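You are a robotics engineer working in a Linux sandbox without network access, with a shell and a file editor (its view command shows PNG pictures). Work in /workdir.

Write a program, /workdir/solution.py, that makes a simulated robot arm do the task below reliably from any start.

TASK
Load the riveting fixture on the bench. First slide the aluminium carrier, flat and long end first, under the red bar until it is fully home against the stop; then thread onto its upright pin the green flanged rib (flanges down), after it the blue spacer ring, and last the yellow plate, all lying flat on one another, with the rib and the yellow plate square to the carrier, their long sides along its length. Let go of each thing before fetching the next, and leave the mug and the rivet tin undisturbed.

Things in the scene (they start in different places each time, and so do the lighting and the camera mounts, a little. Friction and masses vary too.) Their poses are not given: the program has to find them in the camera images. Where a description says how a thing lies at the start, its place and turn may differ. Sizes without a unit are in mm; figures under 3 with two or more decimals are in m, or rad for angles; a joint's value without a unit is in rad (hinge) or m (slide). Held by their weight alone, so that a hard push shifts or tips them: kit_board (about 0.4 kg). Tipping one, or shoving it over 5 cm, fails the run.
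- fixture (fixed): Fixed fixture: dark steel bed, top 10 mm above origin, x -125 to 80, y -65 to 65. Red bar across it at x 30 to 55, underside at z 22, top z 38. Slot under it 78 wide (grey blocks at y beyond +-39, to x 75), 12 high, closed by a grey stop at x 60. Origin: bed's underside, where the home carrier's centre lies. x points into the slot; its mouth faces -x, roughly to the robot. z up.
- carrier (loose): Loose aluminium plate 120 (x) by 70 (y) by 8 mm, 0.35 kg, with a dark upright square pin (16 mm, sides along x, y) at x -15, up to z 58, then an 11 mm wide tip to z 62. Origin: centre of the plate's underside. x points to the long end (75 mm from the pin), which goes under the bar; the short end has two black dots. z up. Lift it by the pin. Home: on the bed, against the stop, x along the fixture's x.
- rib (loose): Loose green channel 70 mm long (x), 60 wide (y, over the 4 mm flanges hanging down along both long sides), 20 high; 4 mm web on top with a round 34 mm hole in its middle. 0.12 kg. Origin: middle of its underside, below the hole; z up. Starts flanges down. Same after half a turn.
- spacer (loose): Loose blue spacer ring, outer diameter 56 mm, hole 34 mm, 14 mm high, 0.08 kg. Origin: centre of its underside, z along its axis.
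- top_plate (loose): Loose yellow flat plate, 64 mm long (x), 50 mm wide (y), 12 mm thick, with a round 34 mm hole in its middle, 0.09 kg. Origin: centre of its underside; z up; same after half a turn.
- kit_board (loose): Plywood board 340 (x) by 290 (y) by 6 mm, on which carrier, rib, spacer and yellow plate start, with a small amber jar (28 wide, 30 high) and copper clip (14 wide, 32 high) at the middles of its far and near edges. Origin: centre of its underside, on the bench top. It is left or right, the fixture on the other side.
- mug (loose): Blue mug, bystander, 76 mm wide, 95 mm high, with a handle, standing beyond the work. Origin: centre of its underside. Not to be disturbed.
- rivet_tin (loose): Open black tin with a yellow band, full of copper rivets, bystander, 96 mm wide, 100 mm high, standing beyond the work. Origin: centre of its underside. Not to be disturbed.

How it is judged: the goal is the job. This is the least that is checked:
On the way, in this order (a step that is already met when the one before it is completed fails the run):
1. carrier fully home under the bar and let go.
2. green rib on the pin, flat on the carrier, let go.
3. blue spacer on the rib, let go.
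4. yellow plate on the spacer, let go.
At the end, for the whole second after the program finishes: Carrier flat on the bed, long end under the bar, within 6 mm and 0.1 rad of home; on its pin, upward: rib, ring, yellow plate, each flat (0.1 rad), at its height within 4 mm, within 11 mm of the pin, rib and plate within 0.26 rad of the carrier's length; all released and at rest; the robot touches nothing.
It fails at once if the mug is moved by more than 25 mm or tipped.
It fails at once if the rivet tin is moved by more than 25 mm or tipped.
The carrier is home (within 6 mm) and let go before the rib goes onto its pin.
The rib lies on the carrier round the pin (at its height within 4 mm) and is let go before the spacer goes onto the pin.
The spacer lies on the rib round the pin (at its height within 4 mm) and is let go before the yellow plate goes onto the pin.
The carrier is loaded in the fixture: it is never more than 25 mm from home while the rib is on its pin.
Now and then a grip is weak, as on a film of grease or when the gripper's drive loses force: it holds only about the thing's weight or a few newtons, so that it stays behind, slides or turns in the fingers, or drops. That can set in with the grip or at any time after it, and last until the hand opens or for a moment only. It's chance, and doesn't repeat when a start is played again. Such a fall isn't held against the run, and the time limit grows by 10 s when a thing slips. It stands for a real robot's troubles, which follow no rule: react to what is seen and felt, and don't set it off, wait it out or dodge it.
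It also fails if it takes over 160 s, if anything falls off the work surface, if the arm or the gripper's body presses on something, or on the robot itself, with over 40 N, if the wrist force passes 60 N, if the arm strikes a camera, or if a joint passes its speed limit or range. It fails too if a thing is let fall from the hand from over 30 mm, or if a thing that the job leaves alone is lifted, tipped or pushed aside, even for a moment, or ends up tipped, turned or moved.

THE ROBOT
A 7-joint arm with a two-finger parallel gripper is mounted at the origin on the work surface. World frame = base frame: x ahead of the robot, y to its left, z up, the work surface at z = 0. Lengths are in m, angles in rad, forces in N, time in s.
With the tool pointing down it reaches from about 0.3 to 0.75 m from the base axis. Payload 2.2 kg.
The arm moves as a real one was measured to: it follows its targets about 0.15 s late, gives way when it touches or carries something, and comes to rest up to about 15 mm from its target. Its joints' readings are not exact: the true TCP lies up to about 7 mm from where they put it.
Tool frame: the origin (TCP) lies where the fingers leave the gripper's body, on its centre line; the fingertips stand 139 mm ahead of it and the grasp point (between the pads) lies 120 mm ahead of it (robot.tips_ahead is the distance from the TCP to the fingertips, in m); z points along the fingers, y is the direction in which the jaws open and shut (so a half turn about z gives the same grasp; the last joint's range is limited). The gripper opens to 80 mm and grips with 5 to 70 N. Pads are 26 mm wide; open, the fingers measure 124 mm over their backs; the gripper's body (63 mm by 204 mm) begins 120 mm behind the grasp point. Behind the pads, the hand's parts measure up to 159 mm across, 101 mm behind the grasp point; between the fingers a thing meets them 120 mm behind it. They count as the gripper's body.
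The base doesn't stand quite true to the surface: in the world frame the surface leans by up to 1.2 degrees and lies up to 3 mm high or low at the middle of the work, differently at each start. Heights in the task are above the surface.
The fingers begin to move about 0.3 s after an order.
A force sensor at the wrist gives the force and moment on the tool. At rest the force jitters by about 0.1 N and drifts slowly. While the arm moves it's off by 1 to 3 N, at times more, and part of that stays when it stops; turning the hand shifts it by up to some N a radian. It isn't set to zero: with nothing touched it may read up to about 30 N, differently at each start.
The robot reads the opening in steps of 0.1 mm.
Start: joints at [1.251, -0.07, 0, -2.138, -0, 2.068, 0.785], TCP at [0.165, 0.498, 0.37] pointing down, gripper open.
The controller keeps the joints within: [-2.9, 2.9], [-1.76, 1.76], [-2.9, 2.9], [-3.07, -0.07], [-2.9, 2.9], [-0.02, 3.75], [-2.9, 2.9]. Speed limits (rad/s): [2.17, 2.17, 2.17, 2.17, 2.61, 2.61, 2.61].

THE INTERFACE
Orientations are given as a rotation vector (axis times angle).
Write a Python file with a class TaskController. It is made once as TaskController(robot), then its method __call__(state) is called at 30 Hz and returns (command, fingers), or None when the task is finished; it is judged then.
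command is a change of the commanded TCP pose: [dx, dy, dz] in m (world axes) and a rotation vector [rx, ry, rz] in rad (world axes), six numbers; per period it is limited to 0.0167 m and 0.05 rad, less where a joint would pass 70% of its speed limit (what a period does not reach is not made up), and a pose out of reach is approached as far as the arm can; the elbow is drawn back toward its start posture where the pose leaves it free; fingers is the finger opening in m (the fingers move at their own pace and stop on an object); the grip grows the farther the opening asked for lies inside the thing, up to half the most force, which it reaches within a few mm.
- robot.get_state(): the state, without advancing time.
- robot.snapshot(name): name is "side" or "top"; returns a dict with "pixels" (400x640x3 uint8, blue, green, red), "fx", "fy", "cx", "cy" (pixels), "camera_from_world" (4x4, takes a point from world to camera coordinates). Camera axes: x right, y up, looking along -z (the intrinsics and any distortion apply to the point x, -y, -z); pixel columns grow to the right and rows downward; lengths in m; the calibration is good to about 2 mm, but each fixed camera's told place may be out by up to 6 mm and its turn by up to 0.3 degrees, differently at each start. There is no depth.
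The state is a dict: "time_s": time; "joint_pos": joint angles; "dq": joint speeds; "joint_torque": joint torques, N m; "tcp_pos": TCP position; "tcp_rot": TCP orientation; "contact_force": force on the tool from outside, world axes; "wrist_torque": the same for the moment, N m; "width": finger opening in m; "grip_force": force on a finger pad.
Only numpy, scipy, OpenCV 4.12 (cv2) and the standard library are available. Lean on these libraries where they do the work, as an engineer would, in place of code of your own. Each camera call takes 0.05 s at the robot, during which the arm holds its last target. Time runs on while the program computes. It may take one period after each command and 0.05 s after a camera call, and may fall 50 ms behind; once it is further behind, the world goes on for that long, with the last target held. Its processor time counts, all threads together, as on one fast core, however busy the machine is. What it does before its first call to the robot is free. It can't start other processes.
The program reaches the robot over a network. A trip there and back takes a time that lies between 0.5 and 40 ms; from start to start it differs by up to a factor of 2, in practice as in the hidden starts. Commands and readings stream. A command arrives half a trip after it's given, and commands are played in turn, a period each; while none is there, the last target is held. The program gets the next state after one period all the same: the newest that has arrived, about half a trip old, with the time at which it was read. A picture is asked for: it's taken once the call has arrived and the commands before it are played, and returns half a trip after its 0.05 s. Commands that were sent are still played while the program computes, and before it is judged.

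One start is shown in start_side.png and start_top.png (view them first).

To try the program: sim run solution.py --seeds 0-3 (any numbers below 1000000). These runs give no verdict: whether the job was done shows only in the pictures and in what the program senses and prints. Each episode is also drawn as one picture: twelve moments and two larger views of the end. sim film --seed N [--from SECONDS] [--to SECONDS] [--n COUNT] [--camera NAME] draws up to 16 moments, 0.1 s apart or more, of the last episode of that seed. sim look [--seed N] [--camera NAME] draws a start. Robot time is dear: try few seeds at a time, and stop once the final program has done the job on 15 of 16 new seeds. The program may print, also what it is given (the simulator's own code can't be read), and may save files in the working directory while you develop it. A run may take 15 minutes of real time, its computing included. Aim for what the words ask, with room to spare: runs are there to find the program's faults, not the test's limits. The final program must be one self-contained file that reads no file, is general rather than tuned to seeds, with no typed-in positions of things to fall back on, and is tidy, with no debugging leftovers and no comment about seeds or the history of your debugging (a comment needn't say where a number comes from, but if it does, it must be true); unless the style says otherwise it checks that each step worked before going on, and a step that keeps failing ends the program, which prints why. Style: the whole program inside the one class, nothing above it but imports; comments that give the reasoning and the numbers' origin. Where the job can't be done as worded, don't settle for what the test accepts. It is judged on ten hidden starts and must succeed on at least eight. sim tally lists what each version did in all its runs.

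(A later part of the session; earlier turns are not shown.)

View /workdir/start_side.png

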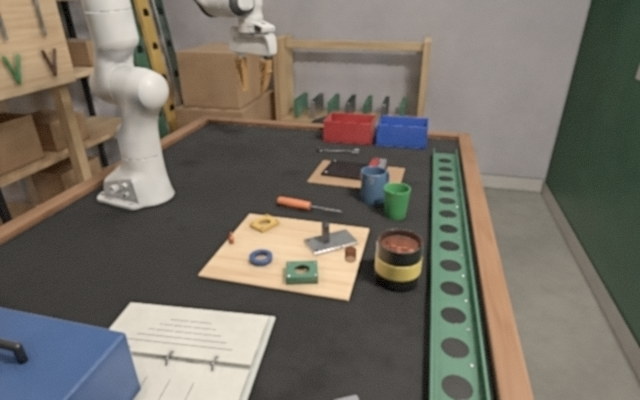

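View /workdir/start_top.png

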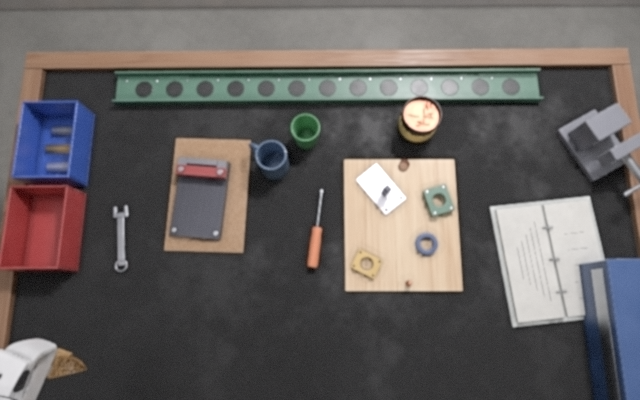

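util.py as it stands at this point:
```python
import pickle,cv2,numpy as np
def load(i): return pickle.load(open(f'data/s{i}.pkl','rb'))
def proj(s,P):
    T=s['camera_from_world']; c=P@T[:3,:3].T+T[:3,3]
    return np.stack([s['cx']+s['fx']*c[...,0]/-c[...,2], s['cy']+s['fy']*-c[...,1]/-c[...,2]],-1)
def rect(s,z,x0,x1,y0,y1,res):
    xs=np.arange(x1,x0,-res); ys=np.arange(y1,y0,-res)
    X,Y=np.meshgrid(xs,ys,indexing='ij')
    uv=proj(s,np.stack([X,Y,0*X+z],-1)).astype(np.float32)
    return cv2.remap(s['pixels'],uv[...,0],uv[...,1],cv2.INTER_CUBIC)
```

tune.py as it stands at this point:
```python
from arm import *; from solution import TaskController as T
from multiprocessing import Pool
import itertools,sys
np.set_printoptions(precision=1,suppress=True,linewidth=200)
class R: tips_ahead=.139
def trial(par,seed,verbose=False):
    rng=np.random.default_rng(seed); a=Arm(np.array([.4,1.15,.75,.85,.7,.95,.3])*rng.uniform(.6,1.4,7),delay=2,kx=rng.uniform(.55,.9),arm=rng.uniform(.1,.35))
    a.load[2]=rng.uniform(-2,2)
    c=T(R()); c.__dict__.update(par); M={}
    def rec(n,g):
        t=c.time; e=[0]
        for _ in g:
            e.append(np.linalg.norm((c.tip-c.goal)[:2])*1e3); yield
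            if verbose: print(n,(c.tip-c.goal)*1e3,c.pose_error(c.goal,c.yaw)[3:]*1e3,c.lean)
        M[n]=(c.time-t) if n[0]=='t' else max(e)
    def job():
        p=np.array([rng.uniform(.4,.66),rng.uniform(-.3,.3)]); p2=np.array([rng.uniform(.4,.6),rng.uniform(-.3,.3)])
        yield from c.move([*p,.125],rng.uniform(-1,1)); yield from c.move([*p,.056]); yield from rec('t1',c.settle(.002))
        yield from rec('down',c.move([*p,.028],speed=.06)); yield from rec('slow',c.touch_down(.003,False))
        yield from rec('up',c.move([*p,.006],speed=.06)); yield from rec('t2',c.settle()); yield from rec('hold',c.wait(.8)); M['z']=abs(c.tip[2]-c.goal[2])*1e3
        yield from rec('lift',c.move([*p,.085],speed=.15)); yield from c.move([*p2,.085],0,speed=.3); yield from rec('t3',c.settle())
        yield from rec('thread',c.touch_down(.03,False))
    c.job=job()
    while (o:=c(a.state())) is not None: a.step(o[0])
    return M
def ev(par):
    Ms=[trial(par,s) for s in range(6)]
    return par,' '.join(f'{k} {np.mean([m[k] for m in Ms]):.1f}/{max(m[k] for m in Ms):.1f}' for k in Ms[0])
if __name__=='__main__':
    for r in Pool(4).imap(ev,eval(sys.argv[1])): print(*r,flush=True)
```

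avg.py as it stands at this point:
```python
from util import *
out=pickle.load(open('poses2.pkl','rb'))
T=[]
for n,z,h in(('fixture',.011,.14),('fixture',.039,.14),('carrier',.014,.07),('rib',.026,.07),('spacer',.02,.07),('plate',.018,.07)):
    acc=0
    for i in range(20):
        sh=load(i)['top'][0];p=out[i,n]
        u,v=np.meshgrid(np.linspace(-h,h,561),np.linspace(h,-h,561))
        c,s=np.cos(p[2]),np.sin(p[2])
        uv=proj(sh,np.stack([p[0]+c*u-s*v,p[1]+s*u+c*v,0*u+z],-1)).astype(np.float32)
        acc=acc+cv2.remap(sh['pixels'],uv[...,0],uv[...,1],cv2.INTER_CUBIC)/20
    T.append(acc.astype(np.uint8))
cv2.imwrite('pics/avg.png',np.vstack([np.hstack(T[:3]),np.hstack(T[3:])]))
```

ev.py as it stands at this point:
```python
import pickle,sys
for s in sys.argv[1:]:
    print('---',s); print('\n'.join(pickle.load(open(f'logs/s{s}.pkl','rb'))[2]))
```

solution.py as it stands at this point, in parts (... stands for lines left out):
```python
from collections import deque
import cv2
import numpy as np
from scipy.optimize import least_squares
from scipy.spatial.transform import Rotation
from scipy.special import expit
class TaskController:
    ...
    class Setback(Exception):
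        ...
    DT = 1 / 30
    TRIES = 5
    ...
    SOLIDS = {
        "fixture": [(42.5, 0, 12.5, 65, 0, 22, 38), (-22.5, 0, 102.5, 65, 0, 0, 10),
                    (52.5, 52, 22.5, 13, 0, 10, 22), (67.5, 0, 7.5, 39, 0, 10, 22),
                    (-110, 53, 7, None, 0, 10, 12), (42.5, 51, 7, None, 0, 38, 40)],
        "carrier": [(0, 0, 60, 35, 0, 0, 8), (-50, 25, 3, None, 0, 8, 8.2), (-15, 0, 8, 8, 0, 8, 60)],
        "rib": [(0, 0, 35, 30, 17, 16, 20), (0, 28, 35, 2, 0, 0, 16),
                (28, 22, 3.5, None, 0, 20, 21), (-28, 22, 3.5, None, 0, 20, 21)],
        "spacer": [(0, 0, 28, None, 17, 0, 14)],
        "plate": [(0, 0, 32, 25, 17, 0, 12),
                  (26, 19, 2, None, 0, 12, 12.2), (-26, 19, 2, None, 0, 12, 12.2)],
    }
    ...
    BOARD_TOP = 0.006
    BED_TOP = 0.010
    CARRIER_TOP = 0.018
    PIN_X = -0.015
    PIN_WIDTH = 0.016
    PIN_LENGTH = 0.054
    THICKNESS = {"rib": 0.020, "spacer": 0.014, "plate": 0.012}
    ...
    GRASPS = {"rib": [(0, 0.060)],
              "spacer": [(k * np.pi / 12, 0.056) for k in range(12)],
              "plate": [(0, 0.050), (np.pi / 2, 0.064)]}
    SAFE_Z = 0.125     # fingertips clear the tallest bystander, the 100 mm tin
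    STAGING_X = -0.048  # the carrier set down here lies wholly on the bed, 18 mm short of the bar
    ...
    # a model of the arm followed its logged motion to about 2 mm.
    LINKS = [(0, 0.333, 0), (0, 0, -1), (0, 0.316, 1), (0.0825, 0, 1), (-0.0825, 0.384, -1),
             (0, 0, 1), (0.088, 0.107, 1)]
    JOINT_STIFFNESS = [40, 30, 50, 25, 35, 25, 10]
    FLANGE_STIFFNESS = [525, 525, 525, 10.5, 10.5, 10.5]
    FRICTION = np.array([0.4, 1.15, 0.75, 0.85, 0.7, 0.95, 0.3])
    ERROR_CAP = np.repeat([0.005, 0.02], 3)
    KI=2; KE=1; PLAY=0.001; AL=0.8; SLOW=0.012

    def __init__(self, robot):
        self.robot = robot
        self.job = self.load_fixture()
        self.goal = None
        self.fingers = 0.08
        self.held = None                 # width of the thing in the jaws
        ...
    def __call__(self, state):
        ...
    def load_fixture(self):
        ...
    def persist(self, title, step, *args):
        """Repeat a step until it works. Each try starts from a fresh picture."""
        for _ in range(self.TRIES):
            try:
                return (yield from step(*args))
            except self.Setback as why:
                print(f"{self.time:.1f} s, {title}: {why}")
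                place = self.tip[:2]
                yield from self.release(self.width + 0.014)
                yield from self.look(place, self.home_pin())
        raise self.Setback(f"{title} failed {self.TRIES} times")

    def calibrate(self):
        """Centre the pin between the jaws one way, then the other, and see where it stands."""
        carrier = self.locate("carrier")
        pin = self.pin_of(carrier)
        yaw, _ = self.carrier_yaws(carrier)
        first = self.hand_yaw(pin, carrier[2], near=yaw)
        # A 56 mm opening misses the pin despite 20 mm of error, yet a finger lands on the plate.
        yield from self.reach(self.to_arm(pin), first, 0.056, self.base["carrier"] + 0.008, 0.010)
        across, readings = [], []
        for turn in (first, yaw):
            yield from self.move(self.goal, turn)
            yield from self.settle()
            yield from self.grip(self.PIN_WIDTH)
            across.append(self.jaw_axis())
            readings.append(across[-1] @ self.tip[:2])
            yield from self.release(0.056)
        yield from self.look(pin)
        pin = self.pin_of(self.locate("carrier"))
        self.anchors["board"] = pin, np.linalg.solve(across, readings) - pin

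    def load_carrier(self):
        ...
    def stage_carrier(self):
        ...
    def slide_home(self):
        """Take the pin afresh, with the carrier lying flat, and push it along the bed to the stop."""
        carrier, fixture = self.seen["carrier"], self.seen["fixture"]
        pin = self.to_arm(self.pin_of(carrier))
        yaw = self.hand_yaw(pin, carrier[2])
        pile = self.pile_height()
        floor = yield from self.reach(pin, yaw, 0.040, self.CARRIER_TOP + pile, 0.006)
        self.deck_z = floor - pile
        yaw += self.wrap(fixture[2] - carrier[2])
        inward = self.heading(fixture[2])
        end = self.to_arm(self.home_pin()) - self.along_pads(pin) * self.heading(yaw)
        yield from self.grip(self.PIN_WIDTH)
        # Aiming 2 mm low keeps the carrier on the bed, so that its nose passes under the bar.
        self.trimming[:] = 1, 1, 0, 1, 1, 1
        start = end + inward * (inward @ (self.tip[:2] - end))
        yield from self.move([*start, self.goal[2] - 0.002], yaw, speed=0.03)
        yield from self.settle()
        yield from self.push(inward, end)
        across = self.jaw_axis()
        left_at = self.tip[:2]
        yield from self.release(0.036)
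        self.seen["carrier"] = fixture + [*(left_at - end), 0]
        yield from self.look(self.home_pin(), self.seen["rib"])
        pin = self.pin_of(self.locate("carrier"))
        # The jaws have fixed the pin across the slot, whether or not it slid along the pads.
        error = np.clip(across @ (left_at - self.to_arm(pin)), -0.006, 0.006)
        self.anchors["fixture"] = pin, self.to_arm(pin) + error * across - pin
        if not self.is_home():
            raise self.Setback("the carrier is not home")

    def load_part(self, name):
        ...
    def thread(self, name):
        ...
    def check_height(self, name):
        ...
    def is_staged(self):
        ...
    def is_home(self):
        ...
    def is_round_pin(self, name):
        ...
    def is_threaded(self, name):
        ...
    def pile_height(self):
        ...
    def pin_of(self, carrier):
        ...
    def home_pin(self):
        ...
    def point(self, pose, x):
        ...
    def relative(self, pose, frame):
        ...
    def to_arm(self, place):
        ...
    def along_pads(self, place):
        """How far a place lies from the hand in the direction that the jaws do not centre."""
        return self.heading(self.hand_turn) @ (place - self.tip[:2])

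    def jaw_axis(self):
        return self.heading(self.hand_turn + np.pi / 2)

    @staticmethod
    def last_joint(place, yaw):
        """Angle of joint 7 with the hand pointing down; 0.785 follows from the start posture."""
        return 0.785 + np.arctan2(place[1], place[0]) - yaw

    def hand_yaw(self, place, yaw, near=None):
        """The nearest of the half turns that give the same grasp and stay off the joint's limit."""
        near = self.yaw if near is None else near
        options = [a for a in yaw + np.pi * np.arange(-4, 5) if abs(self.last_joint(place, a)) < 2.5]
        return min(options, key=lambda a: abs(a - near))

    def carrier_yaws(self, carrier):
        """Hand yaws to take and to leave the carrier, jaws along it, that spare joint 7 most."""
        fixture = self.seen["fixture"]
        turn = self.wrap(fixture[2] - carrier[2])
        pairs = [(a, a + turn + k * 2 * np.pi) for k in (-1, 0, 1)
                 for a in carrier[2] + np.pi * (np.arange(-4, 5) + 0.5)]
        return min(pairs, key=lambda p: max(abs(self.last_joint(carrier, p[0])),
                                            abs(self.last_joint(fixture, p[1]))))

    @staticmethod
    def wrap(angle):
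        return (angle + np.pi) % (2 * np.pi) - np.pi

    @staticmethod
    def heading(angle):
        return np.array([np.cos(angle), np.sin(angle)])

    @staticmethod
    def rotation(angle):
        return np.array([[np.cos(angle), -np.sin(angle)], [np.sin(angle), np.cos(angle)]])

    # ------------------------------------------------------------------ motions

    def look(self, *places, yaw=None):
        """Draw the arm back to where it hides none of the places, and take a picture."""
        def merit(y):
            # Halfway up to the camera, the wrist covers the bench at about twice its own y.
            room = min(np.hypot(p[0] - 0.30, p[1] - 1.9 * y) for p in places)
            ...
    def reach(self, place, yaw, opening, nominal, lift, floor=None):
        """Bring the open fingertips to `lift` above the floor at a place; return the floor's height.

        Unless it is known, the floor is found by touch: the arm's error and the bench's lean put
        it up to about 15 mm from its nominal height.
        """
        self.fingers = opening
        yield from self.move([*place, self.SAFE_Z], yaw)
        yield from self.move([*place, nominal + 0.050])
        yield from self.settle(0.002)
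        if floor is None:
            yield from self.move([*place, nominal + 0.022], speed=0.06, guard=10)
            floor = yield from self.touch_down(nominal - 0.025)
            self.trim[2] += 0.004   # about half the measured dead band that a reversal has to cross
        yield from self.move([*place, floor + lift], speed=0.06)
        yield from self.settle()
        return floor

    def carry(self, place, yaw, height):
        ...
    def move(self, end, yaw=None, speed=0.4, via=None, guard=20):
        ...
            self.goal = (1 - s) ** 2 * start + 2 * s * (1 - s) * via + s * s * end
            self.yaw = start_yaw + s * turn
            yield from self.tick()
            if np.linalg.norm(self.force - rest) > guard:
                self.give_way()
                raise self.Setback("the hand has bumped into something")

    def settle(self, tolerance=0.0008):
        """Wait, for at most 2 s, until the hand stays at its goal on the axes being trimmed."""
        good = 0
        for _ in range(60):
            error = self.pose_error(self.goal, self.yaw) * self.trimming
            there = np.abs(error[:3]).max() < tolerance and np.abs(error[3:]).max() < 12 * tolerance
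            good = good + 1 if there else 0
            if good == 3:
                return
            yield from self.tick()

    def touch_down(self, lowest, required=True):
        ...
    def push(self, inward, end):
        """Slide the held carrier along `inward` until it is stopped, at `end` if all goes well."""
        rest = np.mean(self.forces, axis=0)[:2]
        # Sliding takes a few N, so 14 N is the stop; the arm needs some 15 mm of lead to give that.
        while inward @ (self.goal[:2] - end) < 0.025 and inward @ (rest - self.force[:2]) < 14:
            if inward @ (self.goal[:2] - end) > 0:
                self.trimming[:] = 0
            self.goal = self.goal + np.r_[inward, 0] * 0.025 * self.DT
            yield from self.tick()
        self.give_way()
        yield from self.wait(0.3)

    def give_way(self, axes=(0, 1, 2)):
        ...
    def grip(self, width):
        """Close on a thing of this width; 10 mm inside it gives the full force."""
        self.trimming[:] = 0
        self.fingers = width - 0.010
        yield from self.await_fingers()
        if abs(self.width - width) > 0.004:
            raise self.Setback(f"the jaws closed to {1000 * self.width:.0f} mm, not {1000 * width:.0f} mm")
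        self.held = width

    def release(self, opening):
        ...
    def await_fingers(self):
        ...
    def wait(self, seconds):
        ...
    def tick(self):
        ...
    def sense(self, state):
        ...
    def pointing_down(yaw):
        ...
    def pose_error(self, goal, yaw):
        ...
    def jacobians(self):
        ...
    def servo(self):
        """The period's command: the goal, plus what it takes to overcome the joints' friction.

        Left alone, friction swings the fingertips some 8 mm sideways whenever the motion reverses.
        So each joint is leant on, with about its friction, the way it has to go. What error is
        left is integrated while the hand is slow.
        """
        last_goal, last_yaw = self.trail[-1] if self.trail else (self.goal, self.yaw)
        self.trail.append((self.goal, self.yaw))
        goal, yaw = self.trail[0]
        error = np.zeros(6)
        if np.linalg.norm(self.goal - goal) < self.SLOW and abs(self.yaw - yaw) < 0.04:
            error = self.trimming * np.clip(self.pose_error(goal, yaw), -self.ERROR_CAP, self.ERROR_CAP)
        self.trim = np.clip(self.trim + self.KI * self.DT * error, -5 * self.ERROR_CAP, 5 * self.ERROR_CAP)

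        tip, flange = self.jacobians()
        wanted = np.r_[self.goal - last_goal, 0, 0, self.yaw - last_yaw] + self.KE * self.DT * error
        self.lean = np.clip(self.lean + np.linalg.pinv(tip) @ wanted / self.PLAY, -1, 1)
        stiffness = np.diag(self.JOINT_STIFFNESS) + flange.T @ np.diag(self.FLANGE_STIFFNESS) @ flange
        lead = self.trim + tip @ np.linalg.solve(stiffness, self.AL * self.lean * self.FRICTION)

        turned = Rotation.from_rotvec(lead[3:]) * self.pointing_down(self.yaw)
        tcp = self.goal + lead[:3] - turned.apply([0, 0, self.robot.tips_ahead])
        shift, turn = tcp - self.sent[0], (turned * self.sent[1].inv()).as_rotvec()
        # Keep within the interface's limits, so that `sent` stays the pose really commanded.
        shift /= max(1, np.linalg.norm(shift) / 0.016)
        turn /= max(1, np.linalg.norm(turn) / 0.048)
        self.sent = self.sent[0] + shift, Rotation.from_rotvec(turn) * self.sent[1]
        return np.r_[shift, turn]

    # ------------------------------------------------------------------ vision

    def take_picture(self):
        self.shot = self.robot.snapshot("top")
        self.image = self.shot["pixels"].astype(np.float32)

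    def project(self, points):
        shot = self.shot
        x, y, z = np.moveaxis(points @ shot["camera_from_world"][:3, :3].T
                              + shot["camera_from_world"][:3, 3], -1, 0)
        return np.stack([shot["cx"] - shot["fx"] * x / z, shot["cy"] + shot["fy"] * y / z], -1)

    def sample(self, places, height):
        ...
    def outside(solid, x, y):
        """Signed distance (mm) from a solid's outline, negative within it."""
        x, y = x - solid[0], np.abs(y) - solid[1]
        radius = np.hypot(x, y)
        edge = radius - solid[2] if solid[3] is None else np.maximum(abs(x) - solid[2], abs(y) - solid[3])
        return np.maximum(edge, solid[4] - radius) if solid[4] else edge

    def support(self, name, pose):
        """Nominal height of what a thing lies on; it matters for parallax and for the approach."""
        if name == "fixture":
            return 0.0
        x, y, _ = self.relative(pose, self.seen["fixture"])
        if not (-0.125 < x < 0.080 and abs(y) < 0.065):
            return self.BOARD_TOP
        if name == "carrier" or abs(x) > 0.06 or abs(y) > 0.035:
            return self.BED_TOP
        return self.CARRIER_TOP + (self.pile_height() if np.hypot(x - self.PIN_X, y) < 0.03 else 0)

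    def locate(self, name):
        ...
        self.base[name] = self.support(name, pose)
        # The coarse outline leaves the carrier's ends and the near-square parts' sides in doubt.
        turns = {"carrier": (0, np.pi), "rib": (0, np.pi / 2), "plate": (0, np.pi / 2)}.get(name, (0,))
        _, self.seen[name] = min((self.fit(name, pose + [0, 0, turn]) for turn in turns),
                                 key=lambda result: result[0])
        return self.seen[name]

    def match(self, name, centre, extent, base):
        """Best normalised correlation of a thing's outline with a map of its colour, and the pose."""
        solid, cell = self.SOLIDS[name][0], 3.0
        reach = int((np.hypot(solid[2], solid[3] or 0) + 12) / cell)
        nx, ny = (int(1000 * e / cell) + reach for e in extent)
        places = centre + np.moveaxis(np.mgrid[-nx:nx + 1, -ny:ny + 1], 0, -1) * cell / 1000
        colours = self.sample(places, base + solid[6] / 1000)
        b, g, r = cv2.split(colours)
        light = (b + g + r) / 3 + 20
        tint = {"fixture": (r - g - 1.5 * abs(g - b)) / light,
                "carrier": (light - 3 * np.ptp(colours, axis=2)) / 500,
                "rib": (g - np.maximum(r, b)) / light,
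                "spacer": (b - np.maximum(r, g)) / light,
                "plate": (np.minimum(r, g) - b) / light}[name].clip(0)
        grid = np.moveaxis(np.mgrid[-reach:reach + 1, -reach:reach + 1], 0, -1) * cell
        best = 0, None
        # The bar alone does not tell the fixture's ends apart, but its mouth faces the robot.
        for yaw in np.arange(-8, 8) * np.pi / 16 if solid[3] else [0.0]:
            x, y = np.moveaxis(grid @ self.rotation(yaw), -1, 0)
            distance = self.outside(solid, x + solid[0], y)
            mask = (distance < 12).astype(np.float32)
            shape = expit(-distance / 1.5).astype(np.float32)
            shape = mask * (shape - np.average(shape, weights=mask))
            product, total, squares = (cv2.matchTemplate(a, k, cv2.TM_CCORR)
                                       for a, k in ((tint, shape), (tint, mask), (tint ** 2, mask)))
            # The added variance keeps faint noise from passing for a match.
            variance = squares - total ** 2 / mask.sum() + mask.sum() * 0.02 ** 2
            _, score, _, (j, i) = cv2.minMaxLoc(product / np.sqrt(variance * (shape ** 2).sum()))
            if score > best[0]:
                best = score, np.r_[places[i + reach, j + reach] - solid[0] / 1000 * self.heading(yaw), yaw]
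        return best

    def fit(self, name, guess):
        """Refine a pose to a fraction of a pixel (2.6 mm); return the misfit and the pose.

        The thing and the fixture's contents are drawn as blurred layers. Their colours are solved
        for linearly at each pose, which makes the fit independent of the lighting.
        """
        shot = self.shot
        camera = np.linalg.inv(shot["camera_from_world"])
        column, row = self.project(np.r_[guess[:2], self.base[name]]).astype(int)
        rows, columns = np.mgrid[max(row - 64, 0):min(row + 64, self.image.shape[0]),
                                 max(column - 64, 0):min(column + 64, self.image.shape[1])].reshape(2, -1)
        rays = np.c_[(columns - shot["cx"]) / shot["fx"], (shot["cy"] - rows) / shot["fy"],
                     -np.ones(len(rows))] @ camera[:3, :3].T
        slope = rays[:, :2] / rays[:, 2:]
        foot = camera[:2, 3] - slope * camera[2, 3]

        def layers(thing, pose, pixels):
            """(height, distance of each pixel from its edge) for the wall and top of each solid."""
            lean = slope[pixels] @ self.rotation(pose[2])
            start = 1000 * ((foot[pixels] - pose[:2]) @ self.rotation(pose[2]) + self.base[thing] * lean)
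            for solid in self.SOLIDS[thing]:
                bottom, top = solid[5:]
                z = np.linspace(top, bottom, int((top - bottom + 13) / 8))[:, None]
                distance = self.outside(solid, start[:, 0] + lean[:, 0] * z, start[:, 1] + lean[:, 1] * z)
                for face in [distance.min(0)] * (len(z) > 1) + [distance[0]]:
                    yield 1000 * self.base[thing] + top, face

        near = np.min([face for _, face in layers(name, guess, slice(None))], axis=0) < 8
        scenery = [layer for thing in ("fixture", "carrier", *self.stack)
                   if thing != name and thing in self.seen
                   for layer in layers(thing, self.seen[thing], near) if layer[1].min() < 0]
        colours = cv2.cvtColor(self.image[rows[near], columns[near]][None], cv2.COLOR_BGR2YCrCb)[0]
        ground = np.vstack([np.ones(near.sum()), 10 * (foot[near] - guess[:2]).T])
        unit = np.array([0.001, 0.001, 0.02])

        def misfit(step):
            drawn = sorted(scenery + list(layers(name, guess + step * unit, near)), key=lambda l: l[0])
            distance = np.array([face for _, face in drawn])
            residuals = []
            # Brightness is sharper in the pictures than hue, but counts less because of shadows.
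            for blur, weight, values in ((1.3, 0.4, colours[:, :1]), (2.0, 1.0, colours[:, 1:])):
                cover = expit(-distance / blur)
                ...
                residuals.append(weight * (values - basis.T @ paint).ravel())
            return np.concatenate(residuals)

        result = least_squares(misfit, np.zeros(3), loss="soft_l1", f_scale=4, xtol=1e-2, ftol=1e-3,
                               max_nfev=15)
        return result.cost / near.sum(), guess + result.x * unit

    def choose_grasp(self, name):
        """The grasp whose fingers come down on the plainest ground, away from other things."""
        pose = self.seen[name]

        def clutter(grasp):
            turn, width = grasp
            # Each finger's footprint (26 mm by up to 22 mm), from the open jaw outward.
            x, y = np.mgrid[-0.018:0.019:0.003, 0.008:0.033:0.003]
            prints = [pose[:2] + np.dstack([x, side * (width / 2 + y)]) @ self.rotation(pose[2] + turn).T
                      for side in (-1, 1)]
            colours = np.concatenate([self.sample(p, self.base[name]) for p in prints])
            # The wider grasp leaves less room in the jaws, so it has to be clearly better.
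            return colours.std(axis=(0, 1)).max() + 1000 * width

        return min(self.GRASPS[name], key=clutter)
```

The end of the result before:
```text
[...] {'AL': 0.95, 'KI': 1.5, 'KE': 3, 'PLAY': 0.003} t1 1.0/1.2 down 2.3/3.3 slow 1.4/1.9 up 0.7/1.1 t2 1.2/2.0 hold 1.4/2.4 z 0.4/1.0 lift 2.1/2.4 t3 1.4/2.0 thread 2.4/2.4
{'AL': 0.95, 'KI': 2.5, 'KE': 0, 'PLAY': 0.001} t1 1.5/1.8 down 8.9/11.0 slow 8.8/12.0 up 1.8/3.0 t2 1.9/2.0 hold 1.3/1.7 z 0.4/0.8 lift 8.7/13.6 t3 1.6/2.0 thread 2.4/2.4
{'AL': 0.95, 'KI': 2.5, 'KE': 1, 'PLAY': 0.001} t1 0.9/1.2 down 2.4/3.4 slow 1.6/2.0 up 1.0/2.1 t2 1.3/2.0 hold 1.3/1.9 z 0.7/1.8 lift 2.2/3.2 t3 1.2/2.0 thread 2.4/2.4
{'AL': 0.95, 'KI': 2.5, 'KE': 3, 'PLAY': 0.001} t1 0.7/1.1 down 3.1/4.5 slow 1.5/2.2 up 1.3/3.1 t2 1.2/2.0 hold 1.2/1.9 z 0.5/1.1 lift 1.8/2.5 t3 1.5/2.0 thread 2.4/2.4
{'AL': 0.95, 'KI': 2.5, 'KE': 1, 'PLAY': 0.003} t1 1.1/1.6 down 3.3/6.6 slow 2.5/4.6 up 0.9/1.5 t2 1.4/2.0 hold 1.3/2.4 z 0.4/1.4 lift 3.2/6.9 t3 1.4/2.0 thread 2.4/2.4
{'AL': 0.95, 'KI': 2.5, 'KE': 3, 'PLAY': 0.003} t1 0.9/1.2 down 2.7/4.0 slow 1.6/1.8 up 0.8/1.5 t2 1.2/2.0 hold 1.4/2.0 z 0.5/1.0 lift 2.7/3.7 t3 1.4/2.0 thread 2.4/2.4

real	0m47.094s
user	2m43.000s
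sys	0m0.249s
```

```bash
cd /workdir; sed -i "s/'thread'/'Thread'/; s/M\[n\]=(c.time-t) if n\[0\]=='t' else max(e)/M[n]=(c.time-t) if n[0]=='t' else max(e); M.update({'e2':max(e)} if n=='t2' else {})/; s/c.settle()/c.settle(.0013)/g; s/c.settle(.002)/c.settle(.003)/; s/range(6)/range(10)/" tune.py
time OMP_NUM_THREADS=1 python3 tune.py "[dict(AL=0,KI=3)]+[dict(AL=a,KI=k,KE=e,PLAY=p,SLOW=sl) for a in (.9,1.2) for k in (.7,1.5) for e,p in ((1,.001),(2,.001),(2,.002),(4,.002)) for sl in (.007,.02)]"
```

```text
{'AL': 0, 'KI': 3} t1 1.0/1.8 down 7.0/13.6 slow 6.6/14.0 up 0.8/1.1 t2 1.6/1.9 e2 5.6/6.5 hold 1.1/1.4 z 0.2/0.4 lift 3.9/8.5 t3 1.2/1.6 Thread 3.5/7.0
{'AL': 0.9, 'KI': 0.7, 'KE': 1, 'PLAY': 0.001, 'SLOW': 0.007} t1 0.6/0.8 down 3.4/5.7 slow 2.6/4.8 up 1.1/2.5 t2 0.9/1.5 e2 2.2/3.8 hold 1.3/1.9 z 0.5/1.0 lift 3.4/7.2 t3 1.0/1.6 Thread 2.2/4.2
{'AL': 0.9, 'KI': 0.7, 'KE': 1, 'PLAY': 0.001, 'SLOW': 0.02} t1 0.6/0.8 down 3.2/5.2 slow 2.2/3.9 up 1.0/2.3 t2 0.9/1.6 e2 2.4/3.8 hold 1.2/1.8 z 0.5/1.0 lift 3.3/6.8 t3 0.9/1.6 Thread 2.3/4.1
{'AL': 0.9, 'KI': 0.7, 'KE': 2, 'PLAY': 0.001, 'SLOW': 0.007} t1 0.5/0.8 down 3.4/5.4 slow 2.4/4.6 up 1.3/2.8 t2 0.8/1.5 e2 2.1/3.7 hold 1.2/2.0 z 0.6/1.2 lift 3.3/7.2 t3 0.8/1.3 Thread 2.4/3.8
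{'AL': 0.9, 'KI': 0.7, 'KE': 2, 'PLAY': 0.001, 'SLOW': 0.02} t1 0.5/0.8 down 3.1/5.0 slow 2.2/4.0 up 1.5/3.1 t2 1.0/1.5 e2 2.4/4.0 hold 1.2/2.2 z 0.5/0.8 lift 3.1/7.0 t3 0.8/1.4 Thread 2.5/3.5
{'AL': 0.9, 'KI': 0.7, 'KE': 2, 'PLAY': 0.002, 'SLOW': 0.007} t1 0.6/0.8 down 3.4/5.7 slow 2.6/4.8 up 1.0/1.5 t2 0.9/1.5 e2 2.2/3.6 hold 1.3/1.5 z 0.4/0.9 lift 3.4/7.2 t3 0.9/1.4 Thread 2.1/3.7
{'AL': 0.9, 'KI': 0.7, 'KE': 2, 'PLAY': 0.002, 'SLOW': 0.02} t1 0.6/0.8 down 3.3/5.2 slow 2.2/3.8 up 1.0/2.0 t2 1.0/1.8 e2 2.3/3.9 hold 1.1/1.6 z 0.5/0.9 lift 3.1/6.4 t3 0.9/1.2 Thread 2.1/3.6
{'AL': 0.9, 'KI': 0.7, 'KE': 4, 'PLAY': 0.002, 'SLOW': 0.007} t1 0.5/0.8 down 3.4/5.4 slow 2.5/4.6 up 1.1/2.6 t2 0.8/1.4 e2 2.0/2.9 hold 1.5/2.9 z 0.6/1.2 lift 3.3/6.9 t3 0.8/1.1 Thread 2.2/3.1
{'AL': 0.9, 'KI': 0.7, 'KE': 4, 'PLAY': 0.002, 'SLOW': 0.02} t1 0.5/0.9 down 3.1/4.9 slow 2.1/3.6 up 1.3/2.6 t2 1.0/1.6 e2 2.3/3.4 hold 1.3/2.5 z 0.5/0.7 lift 3.1/6.3 t3 0.9/1.6 Thread 2.4/3.3
{'AL': 0.9, 'KI': 1.5, 'KE': 1, 'PLAY': 0.001, 'SLOW': 0.007} t1 0.5/0.7 down 3.6/6.3 slow 2.6/5.4 up 0.8/1.5 t2 0.6/0.8 e2 2.8/4.2 hold 1.3/2.5 z 0.2/0.6 lift 2.4/4.4 t3 0.7/1.0 Thread 2.3/4.5
{'AL': 0.9, 'KI': 1.5, 'KE': 1, 'PLAY': 0.001, 'SLOW': 0.02} t1 0.7/0.9 down 3.0/5.8 slow 1.7/3.6 up 0.9/1.7 t2 0.7/0.9 e2 2.7/4.6 hold 1.3/2.2 z 0.3/0.6 lift 2.3/4.7 t3 0.8/1.4 Thread 2.2/4.3
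{'AL': 0.9, 'KI': 1.5, 'KE': 2, 'PLAY': 0.001, 'SLOW': 0.007} t1 0.5/0.8 down 3.5/6.1 slow 2.7/5.2 up 1.2/3.2 t2 0.7/1.0 e2 2.7/3.9 hold 1.4/2.6 z 0.3/0.8 lift 2.7/4.9 t3 0.7/0.9 Thread 2.3/3.9
{'AL': 0.9, 'KI': 1.5, 'KE': 2, 'PLAY': 0.001, 'SLOW': 0.02} t1 0.6/0.9 down 3.3/5.7 slow 1.8/3.7 up 1.1/2.5 t2 0.7/1.1 e2 2.8/4.1 hold 1.2/2.2 z 0.4/1.2 lift 2.3/5.3 t3 0.6/1.2 Thread 2.3/3.7
{'AL': 0.9, 'KI': 1.5, 'KE': 2, 'PLAY': 0.002, 'SLOW': 0.007} t1 0.5/0.7 down 3.6/6.3 slow 2.6/5.4 up 0.8/2.3 t2 0.7/1.0 e2 2.8/3.9 hold 1.2/1.6 z 0.2/0.7 lift 2.5/4.3 t3 0.8/1.2 Thread 2.3/3.8
{'AL': 0.9, 'KI': 1.5, 'KE': 2, 'PLAY': 0.002, 'SLOW': 0.02} t1 0.7/0.9 down 3.0/5.8 slow 1.7/3.5 up 0.9/1.8 t2 0.7/1.4 e2 2.5/3.7 hold 1.4/3.0 z 0.3/0.7 lift 2.1/3.9 t3 0.7/1.2 Thread 2.1/3.6
{'AL': 0.9, 'KI': 1.5, 'KE': 4, 'PLAY': 0.002, 'SLOW': 0.007} t1 0.5/0.7 down 3.6/6.1 slow 2.5/5.2 up 1.2/3.6 t2 0.7/1.0 e2 2.5/3.9 hold 1.5/2.3 z 0.2/0.4 lift 2.5/5.3 t3 0.7/0.9 Thread 2.2/3.3
{'AL': 0.9, 'KI': 1.5, 'KE': 4, 'PLAY': 0.002, 'SLOW': 0.02} t1 0.6/0.9 down 3.3/5.6 slow 1.9/3.7 up 1.2/3.6 t2 0.7/1.3 e2 2.6/4.3 hold 1.2/2.0 z 0.4/1.3 lift 2.5/5.8 t3 0.7/1.2 Thread 2.1/3.0
{'AL': 1.2, 'KI': 0.7, 'KE': 1, 'PLAY': 0.001, 'SLOW': 0.007} t1 0.6/1.0 down 3.2/5.4 slow 2.2/4.1 up 1.2/2.9 t2 0.5/1.0 e2 2.2/4.3 hold 1.9/2.8 z 1.0/2.2 lift 3.1/5.6 t3 0.7/1.5 Thread 2.4/3.4
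{'AL': 1.2, 'KI': 0.7, 'KE': 1, 'PLAY': 0.001, 'SLOW': 0.02} t1 0.6/1.0 down 3.1/4.2 slow 2.0/3.9 up 1.3/3.3 t2 0.5/1.0 e2 2.3/3.5 hold 2.0/3.1 z 0.8/2.2 lift 3.1/4.6 t3 1.0/2.0 Thread 2.5/3.5
{'AL': 1.2, 'KI': 0.7, 'KE': 2, 'PLAY': 0.001, 'SLOW': 0.007} t1 0.5/0.9 down 3.1/5.0 slow 2.3/4.1 up 1.5/3.5 t2 0.5/1.5 e2 2.4/4.4 hold 1.9/2.7 z 0.8/1.3 lift 3.1/4.8 t3 1.0/2.0 Thread 2.6/3.3
{'AL': 1.2, 'KI': 0.7, 'KE': 2, 'PLAY': 0.001, 'SLOW': 0.02} t1 0.5/0.9 down 2.9/5.2 slow 2.1/3.4 up 1.5/3.3 t2 0.6/2.0 e2 2.3/4.1 hold 1.9/2.7 z 0.7/1.8 lift 2.9/5.2 t3 0.9/2.0 Thread 2.7/3.3
{'AL': 1.2, 'KI': 0.7, 'KE': 2, 'PLAY': 0.002, 'SLOW': 0.007} t1 0.6/1.0 down 3.3/5.5 slow 2.2/3.9 up 1.2/2.9 t2 0.5/1.1 e2 2.2/3.8 hold 1.7/2.9 z 1.1/2.3 lift 3.2/5.6 t3 0.8/2.0 Thread 2.3/2.9
{'AL': 1.2, 'KI': 0.7, 'KE': 2, 'PLAY': 0.002, 'SLOW': 0.02} t1 0.6/1.0 down 3.2/4.0 slow 1.9/3.7 up 1.2/3.3 t2 0.6/1.0 e2 2.3/3.4 hold 2.1/3.5 z 0.9/2.3 lift 3.0/4.7 t3 1.0/2.0 Thread 2.4/3.3
{'AL': 1.2, 'KI': 0.7, 'KE': 4, 'PLAY': 0.002, 'SLOW': 0.007} t1 0.5/0.9 down 3.1/4.9 slow 2.3/3.8 up 1.2/2.6 t2 0.6/1.5 e2 2.0/3.4 hold 2.1/2.7 z 0.7/1.4 lift 3.4/4.8 t3 1.0/2.0 Thread 2.6/3.4
{'AL': 1.2, 'KI': 0.7, 'KE': 4, 'PLAY': 0.002, 'SLOW': 0.02} t1 0.5/0.9 down 3.0/5.1 slow 2.0/3.4 up 1.2/3.1 t2 0.7/1.9 e2 2.2/3.5 hold 1.8/2.6 z 0.7/1.4 lift 3.6/5.0 t3 0.8/2.0 Thread 2.6/3.3
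{'AL': 1.2, 'KI': 1.5, 'KE': 1, 'PLAY': 0.001, 'SLOW': 0.007} t1 0.6/1.0 down 3.4/5.2 slow 2.2/3.8 up 1.1/2.7 t2 0.8/2.0 e2 2.9/4.7 hold 2.4/3.2 z 1.1/2.1 lift 3.4/5.0 t3 1.2/2.0 Thread 2.7/3.7
{'AL': 1.2, 'KI': 1.5, 'KE': 1, 'PLAY': 0.001, 'SLOW': 0.02} t1 0.7/1.0 down 3.0/4.6 slow 2.1/3.7 up 1.1/2.2 t2 0.9/2.0 e2 2.8/5.2 hold 2.3/3.0 z 1.3/2.3 lift 3.0/4.4 t3 1.2/2.0 Thread 2.7/4.0
{'AL': 1.2, 'KI': 1.5, 'KE': 2, 'PLAY': 0.001, 'SLOW': 0.007} t1 0.5/0.9 down 3.2/4.7 slow 2.3/3.9 up 1.5/3.9 t2 0.7/2.0 e2 2.7/5.1 hold 2.0/2.7 z 1.1/2.3 lift 3.2/5.2 t3 1.1/2.0 Thread 3.1/4.2
{'AL': 1.2, 'KI': 1.5, 'KE': 2, 'PLAY': 0.001, 'SLOW': 0.02} t1 0.6/0.9 down 2.8/4.6 slow 2.0/3.5 up 1.7/3.9 t2 0.6/2.0 e2 3.0/4.9 hold 2.2/3.2 z 0.9/2.1 lift 2.9/4.4 t3 0.9/2.0 Thread 3.1/4.1
{'AL': 1.2, 'KI': 1.5, 'KE': 2, 'PLAY': 0.002, 'SLOW': 0.007} t1 0.6/1.0 down 3.5/4.8 slow 2.3/3.8 up 1.5/2.9 t2 0.8/2.0 e2 3.1/4.7 hold 2.5/3.5 z 1.3/2.6 lift 3.5/4.8 t3 1.3/2.0 Thread 2.5/3.5
{'AL': 1.2, 'KI': 1.5, 'KE': 2, 'PLAY': 0.002, 'SLOW': 0.02} t1 0.7/1.0 down 3.1/5.2 slow 2.0/3.6 up 1.3/2.5 t2 0.8/2.0 e2 2.9/5.0 hold 2.4/3.9 z 1.3/2.4 lift 3.5/4.5 t3 1.0/2.0 Thread 2.9/4.8
{'AL': 1.2, 'KI': 1.5, 'KE': 4, 'PLAY': 0.002, 'SLOW': 0.007} t1 0.5/0.9 down 3.2/4.7 slow 2.3/3.3 up 1.4/3.3 t2 0.8/2.0 e2 2.4/3.6 hold 2.0/2.9 z 1.1/2.5 lift 3.3/4.7 t3 1.1/2.0 Thread 3.0/3.8
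{'AL': 1.2, 'KI': 1.5, 'KE': 4, 'PLAY': 0.002, 'SLOW': 0.02} t1 0.6/0.9 down 2.8/4.5 slow 1.9/3.0 up 1.1/2.4 t2 0.5/0.7 e2 2.4/3.6 hold 2.0/2.8 z 0.9/1.7 lift 3.0/4.6 t3 1.1/2.0 Thread 2.8/3.3

real	1m41.250s
user	6m11.572s
sys	0m0.259s
```

```bash
cd /workdir; python3 - <<'E'
s=open('solution.py').read()
def rep(a,b):
    global s
    assert s.count(a)==1,(a,s.count(a)); s=s.replace(a,b)
rep("    KI=2; KE=1; PLAY=0.001; AL=0.8; SLOW=0.012\n","")
rep("< self.SLOW and","< 0.015 and")
rep("self.KI * self.DT","1.5 * self.DT")
rep("self.KE * self.DT","3 * self.DT")
rep("/ self.PLAY,","/ 0.002,")
rep("self.AL * self.lean","0.9 * self.lean")
rep("        left is integrated while the hand is slow.\n","        left is integrated while the hand is slow. The gains were tuned on the model of the arm.\n")
rep("            self.trim[2] += 0.004   # about half the measured dead band that a reversal has to cross\n","")
rep("def settle(self, tolerance=0.0008):","def settle(self, tolerance=0.0013):")
rep("self.settle(0.002)","self.settle(0.003)")
rep("""                place = self.tip[:2]
""","""                place = self.tip[:2]
                yield from self.set_down()
""")
rep("""    def calibrate(self):""","""    def set_down(self):
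        \"\"\"If the jaws still hold something, lower it until it rests, so that it is not let fall.\"\"\"
        self.held = None
        yield from self.wait(0.3)
        if self.width > self.fingers + 0.002:
            yield from self.touch_down(-0.010, required=False)

    def calibrate(self):""")
rep("""        # Aiming 2 mm low""","""        # Aiming 3 mm low""")
rep("self.goal[2] - 0.002], yaw","self.goal[2] - 0.003], yaw")
rep("so 14 N is the stop; the arm needs some 15 mm of lead to give that.","so 10 N is the stop; the arm needs some 18 mm of lead to give that.")
rep("self.force[:2]) < 14:","self.force[:2]) < 10:")
rep("""        if abs(self.width - width) > 0.004:""","""        # The pads were measured to give 2 mm.
        if abs(self.width + 0.002 - width) > 0.004:""")
a=s.index("    def project(self, points):"); b=s.index("    @staticmethod\n    def outside")
s=s[:a]+'''    @staticmethod
    def grid(rows, columns):
        """Integer (x, y) offsets from -rows to rows and -columns to columns."""
        return np.moveaxis(np.mgrid[-rows:rows + 1, -columns:columns + 1], 0, -1)

    def sample(self, places, height):
        """The picture's colours at a grid of places on a level plane."""
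        shot = self.shot
        points = np.dstack([places, np.full(places.shape[:2], height), np.ones(places.shape[:2])])
        x, y, z = np.moveaxis(points @ shot["camera_from_world"][:3].T, -1, 0)
        pixels = np.dstack([shot["cx"] - shot["fx"] * x / z, shot["cy"] + shot["fy"] * y / z])
        return cv2.remap(self.image, pixels.astype(np.float32), None, cv2.INTER_LINEAR)

'''+s[b:]
rep("""        self.image = self.shot["pixels"].astype(np.float32)
""","""        self.image = self.shot["pixels"].astype(np.float32)
        self.eye = np.linalg.inv(self.shot["camera_from_world"])[:3, 3]
""")
rep("""    def support(self""","""    def layers(self, name, pose, places, height):
        \"\"\"How the camera sees a thing from places on a level plane: for the wall and the top of
        each solid, the solid's height and every place's signed distance (mm) from the outline.\"\"\"
        turn, base = self.rotation(pose[2]), self.base[name]
        lean = (self.eye[:2] - places) / (self.eye[2] - height) @ turn
        foot = 1000 * ((places - pose[:2]) @ turn + (base - height) * lean)
        for solid in self.SOLIDS[name]:
            bottom, top = solid[5:]
            # Slices at most 8 mm apart stand in for the wall; flat marks have none.
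            slices = [self.outside(solid, foot[..., 0] + z * lean[..., 0], foot[..., 1] + z * lean[..., 1])
                      for z in np.linspace(top, bottom, int((top - bottom + 13) / 8))]
            if len(slices) > 1:
                yield base + top / 1000, np.min(slices, axis=0)
            yield base + top / 1000, slices[0]

    def scenery(self, name, places, height):
        \"\"\"The layers of the other known things that show at any of the places.\"\"\"
        return [layer for other, pose in self.seen.items() if other != name
                for layer in self.layers(other, pose, places, height) if layer[1].min() < 0]

    def support(self""")
a=s.index("    def match(self"); b=s.index("    def choose_grasp")
s=s[:a]+'''    def match(self, name, centre, extent, base):
        """Best normalised correlation of a thing's outline with a map of its colour, and the pose."""
        solid, cell = self.SOLIDS[name][0], 3.0
        height = base + solid[6] / 1000
        reach = int((np.hypot(solid[2], solid[3] or 0) + 12) / cell)
        places = centre + self.grid(*(int(1000 * e / cell) + reach for e in extent)) * cell / 1000
        colours = self.sample(places, height)
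        b, g, r = cv2.split(colours)
        light = (b + g + r) / 3 + 20
        tint = {"fixture": (r - g - 1.5 * abs(g - b)) / light,
                "carrier": (light - 3 * np.ptp(colours, axis=2)) / 500,
                "rib": (g - np.maximum(r, b)) / light,
                "spacer": (b - np.maximum(r, g)) / light,
                "plate": (np.minimum(r, g) - b) / light}[name].clip(0)
        visible = np.ones_like(tint)
        if name == "carrier":   # the one thing that others cover: the bar its nose, the parts its middle
            for top, distance in self.scenery(name, places, height):
                if top > height:
                    visible[distance < 3] = 0
        best = 0, None
        # The bar alone does not tell the fixture's ends apart, but its mouth faces the robot.
        for yaw in np.arange(-8, 8) * np.pi / 16 if solid[3] else [0.0]:
            x, y = np.moveaxis(self.grid(reach, reach) * cell @ self.rotation(yaw), -1, 0)
            distance = self.outside(solid, x + solid[0], y)
            mask = (distance < 12).astype(np.float32)
            shape = mask * expit(-distance / 1.5).astype(np.float32)
            n, t, tt, s, ss, ts = (cv2.matchTemplate(visible * a, k, cv2.TM_CCORR) for a, k in (
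                (1, mask), (tint, mask), (tint ** 2, mask), (1, shape), (1, shape ** 2), (tint, shape)))
            n += 1
            # The added variances keep faint noise, or a mere sliver of outline, from being a match.
            spread = (tt - t * t / n + 0.02 ** 2 * n) * (ss - s * s / n + 0.005 * mask.sum())
            _, score, _, (j, i) = cv2.minMaxLoc((ts - t * s / n) / np.sqrt(spread))
            if score > best[0]:
                best = score, np.r_[places[i + reach, j + reach] - solid[0] / 1000 * self.heading(yaw), yaw]
        return best

    def fit(self, name, guess):
        """Refine a pose to a fraction of a pixel (2.6 mm); return the misfit and the pose.

        The thing and its known neighbours are drawn as blurred layers. Their colours are solved
        for linearly at each pose, which makes the fit independent of the lighting.
        """
        height = self.base[name] + 0.010
        places = guess[:2] + 0.0025 * self.grid(62, 62)
        near = np.min([distance for _, distance in self.layers(name, guess, places, height)], axis=0) < 8
        colours = cv2.cvtColor(self.sample(places, height), cv2.COLOR_BGR2YCrCb)[near]
        places = places[near]
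        scenery = self.scenery(name, places, height)
        ground = np.vstack([np.ones(len(places)), 10 * (places - guess[:2]).T])
        unit = np.array([0.001, 0.001, 0.02])

        def misfit(step):
            drawn = scenery + list(self.layers(name, guess + step * unit, places, height))
            distances = np.array([distance for _, distance in sorted(drawn, key=lambda layer: layer[0])])
            residuals = []
            # Brightness is sharper in the pictures than hue, but counts less because of shadows.
            for blur, weight, values in ((1.4, 0.4, colours[:, :1]), (2.0, 1.0, colours[:, 1:])):
                cover = expit(-distances / blur)
                cover[:-1] *= np.cumprod(1 - cover[:0:-1], axis=0)[::-1]
                basis = np.vstack([ground, cover])
                paint = np.linalg.solve(basis @ basis.T + 1e-3 * np.eye(len(basis)), basis @ values)
                residuals.append(weight * (values - basis.T @ paint).ravel())
            return np.concatenate(residuals)

        result = least_squares(misfit, np.zeros(3), loss="soft_l1", f_scale=4, xtol=1e-2, ftol=1e-3,
                               max_nfev=15)
        return result.cost / len(places), guess + result.x * unit

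'''+s[b:]
open('solution.py','w').write(s)
E
cat > t3.py <<'E'
from util import *; import time,sys
from solution import TaskController as T
cv2.setNumThreads(1); np.set_printoptions(precision=1,suppress=True)
class R:
    def snapshot(s,n): return s.s
old=pickle.load(open('poses2.pkl','rb'))
for i in range(20):
    r=R(); r.s=load(i)['top'][0]; c=T(r); c.take_picture(); t=time.process_time()
    print(i,np.array([np.hypot(*(c.locate(n)-old[i,n])[:2])*1e3 for n in T.SOLIDS]),np.array([c.wrap(2*(c.seen[n]-old[i,n])[2])*28.6 for n in ('fixture','carrier','rib','plate')]),'%.2f'%(time.process_time()-t))
for s in (0,1):
    L,S,E=pickle.load(open(f'logs/s{s}.pkl','rb')); r=R(); r.s=S[0][1]; c=T(r); c.take_picture()
    for n in T.SOLIDS: c.locate(n)
    for t,sh,seen,_ in S[1:]:
        r.s=sh; c.take_picture(); p=c.locate('carrier'); print(s,t,np.array(c.relative(p,c.seen['fixture']))*[1e3,1e3,57.3],c.match('carrier',p[:2],(.03,.03),.01)[0],c.match('carrier',np.array([.52,0]),(.22,.48),.006)[0])
E
OMP_NUM_THREADS=1 python3 t3.py
```

```text
0 [0.  0.  0.5 0.1 0.1] [ 0.   0.  -1.3 -0. ] 0.95
1 [0.  0.1 0.1 0.  0.1] [-0.   0.   0.2  0.1] 1.10
2 [0.  0.1 0.1 0.1 0.1] [ 0.   0.1 -0.5 -0.1] 1.15
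3 [0.  0.1 0.  0.1 0.2] [ 0.  -0.   0.2  0.1] 0.99
4 [0.  0.1 0.1 0.  0.1] [-0.   0.1 -0.1  0.3] 1.06
5 [0.  0.1 0.1 0.  0.1] [ 0.   0.1 -0.7  0.4] 1.20
6 [0.  0.2 0.1 0.  0.1] [-0.   0.1  0.1 -0.4] 1.17
7 [0.  0.1 0.  0.1 0.1] [ 0.  -0.  -0.4  0.1] 1.16
8 [0.  0.1 0.1 0.  0.1] [-0.  -0.1  0.1  0.1] 1.11
9 [0.  0.1 0.2 0.  0.1] [-0.   0.1  0.1 -0.2] 1.12
10 [0.  0.1 0.  0.  0.1] [ 0.   0.1  0.5 -0.1] 1.09
11 [0.  0.1 0.1 0.1 0.1] [ 0.  -0.1  0.1  0.1] 1.14
12 [0.  0.  0.1 0.  0.1] [-0.  -0.  -0.1  0. ] 1.12
13 [0.1 0.1 0.1 0.  0.1] [0.  0.1 0.1 0.3] 1.04
14 [0.  0.1 0.  0.1 0.1] [ 0. -0. -0. -0.] 1.13
15 [0.1 0.1 0.4 0.1 0.1] [ 0.   0.1 -0.5  0. ] 1.06
16 [0.  0.1 0.1 0.1 0. ] [-0.   0.   0.   0.1] 1.02
17 [0.  0.2 0.1 0.1 0. ] [-0.   0.  -0.4  0.1] 1.07
18 [0.  0.2 0.1 0.1 0. ] [ 0.  -0.  -0.1  0.1] 1.01
19 [0.1 0.1 0.1 0.1 0.1] [-0.   0.1  0.1 -0.4] 1.01
0 19.4083 [ 43.1 345.8 -72.8] 0.9115578532218933 0.915581464767456
0 35.95 [-42.7   1.6  -0.7] 0.8700459003448486 0.8611123561859131
0 51.0667 [ 0.6 -2.3  0.1] 0.8367388248443604 0.8408573269844055
0 53.125 [ 0.6 -2.4  0.1] 0.8383898138999939 0.8417792916297913
0 63.5583 [ 0.6 -2.4  0.2] 0.8351512551307678 0.8395968675613403
0 72.9167 [ 0.6 -2.4  0.1] 0.8368234634399414 0.839992105960846
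0 82.2 [ 0.6 -2.5  0.2] 0.8349290490150452 0.8389667272567749
0 91.475 [ 0.6 -2.4  0.2] 0.8352051973342896 0.8397305011749268
1 20.475 [  11.2 -558.  -164.9] 0.8776037096977234 0.87618488073349
1 38.675 [-49.   -3.5  -0.8] 0.8445149660110474 0.8362091779708862
1 53.4 [-1.1 -1.2 -0.1] 0.802168607711792 0.8026823401451111
1 55.4333 [-1.2 -1.2 -0.1] 0.8019639849662781 0.800480842590332
1 65.4833 [-1.  -1.1 -0.3] 0.8068980574607849 0.8049284815788269
1 76.5417 [-0.8 -3.   0.2] 0.8031743168830872 0.7943189144134521
1 87.1083 [-1.3 -3.1 -0.2] 0.8031909465789795 0.7928237915039062
1 93.85 [-23.5   6.2  -2.9] 0.8527098298072815 0.8485340476036072
```

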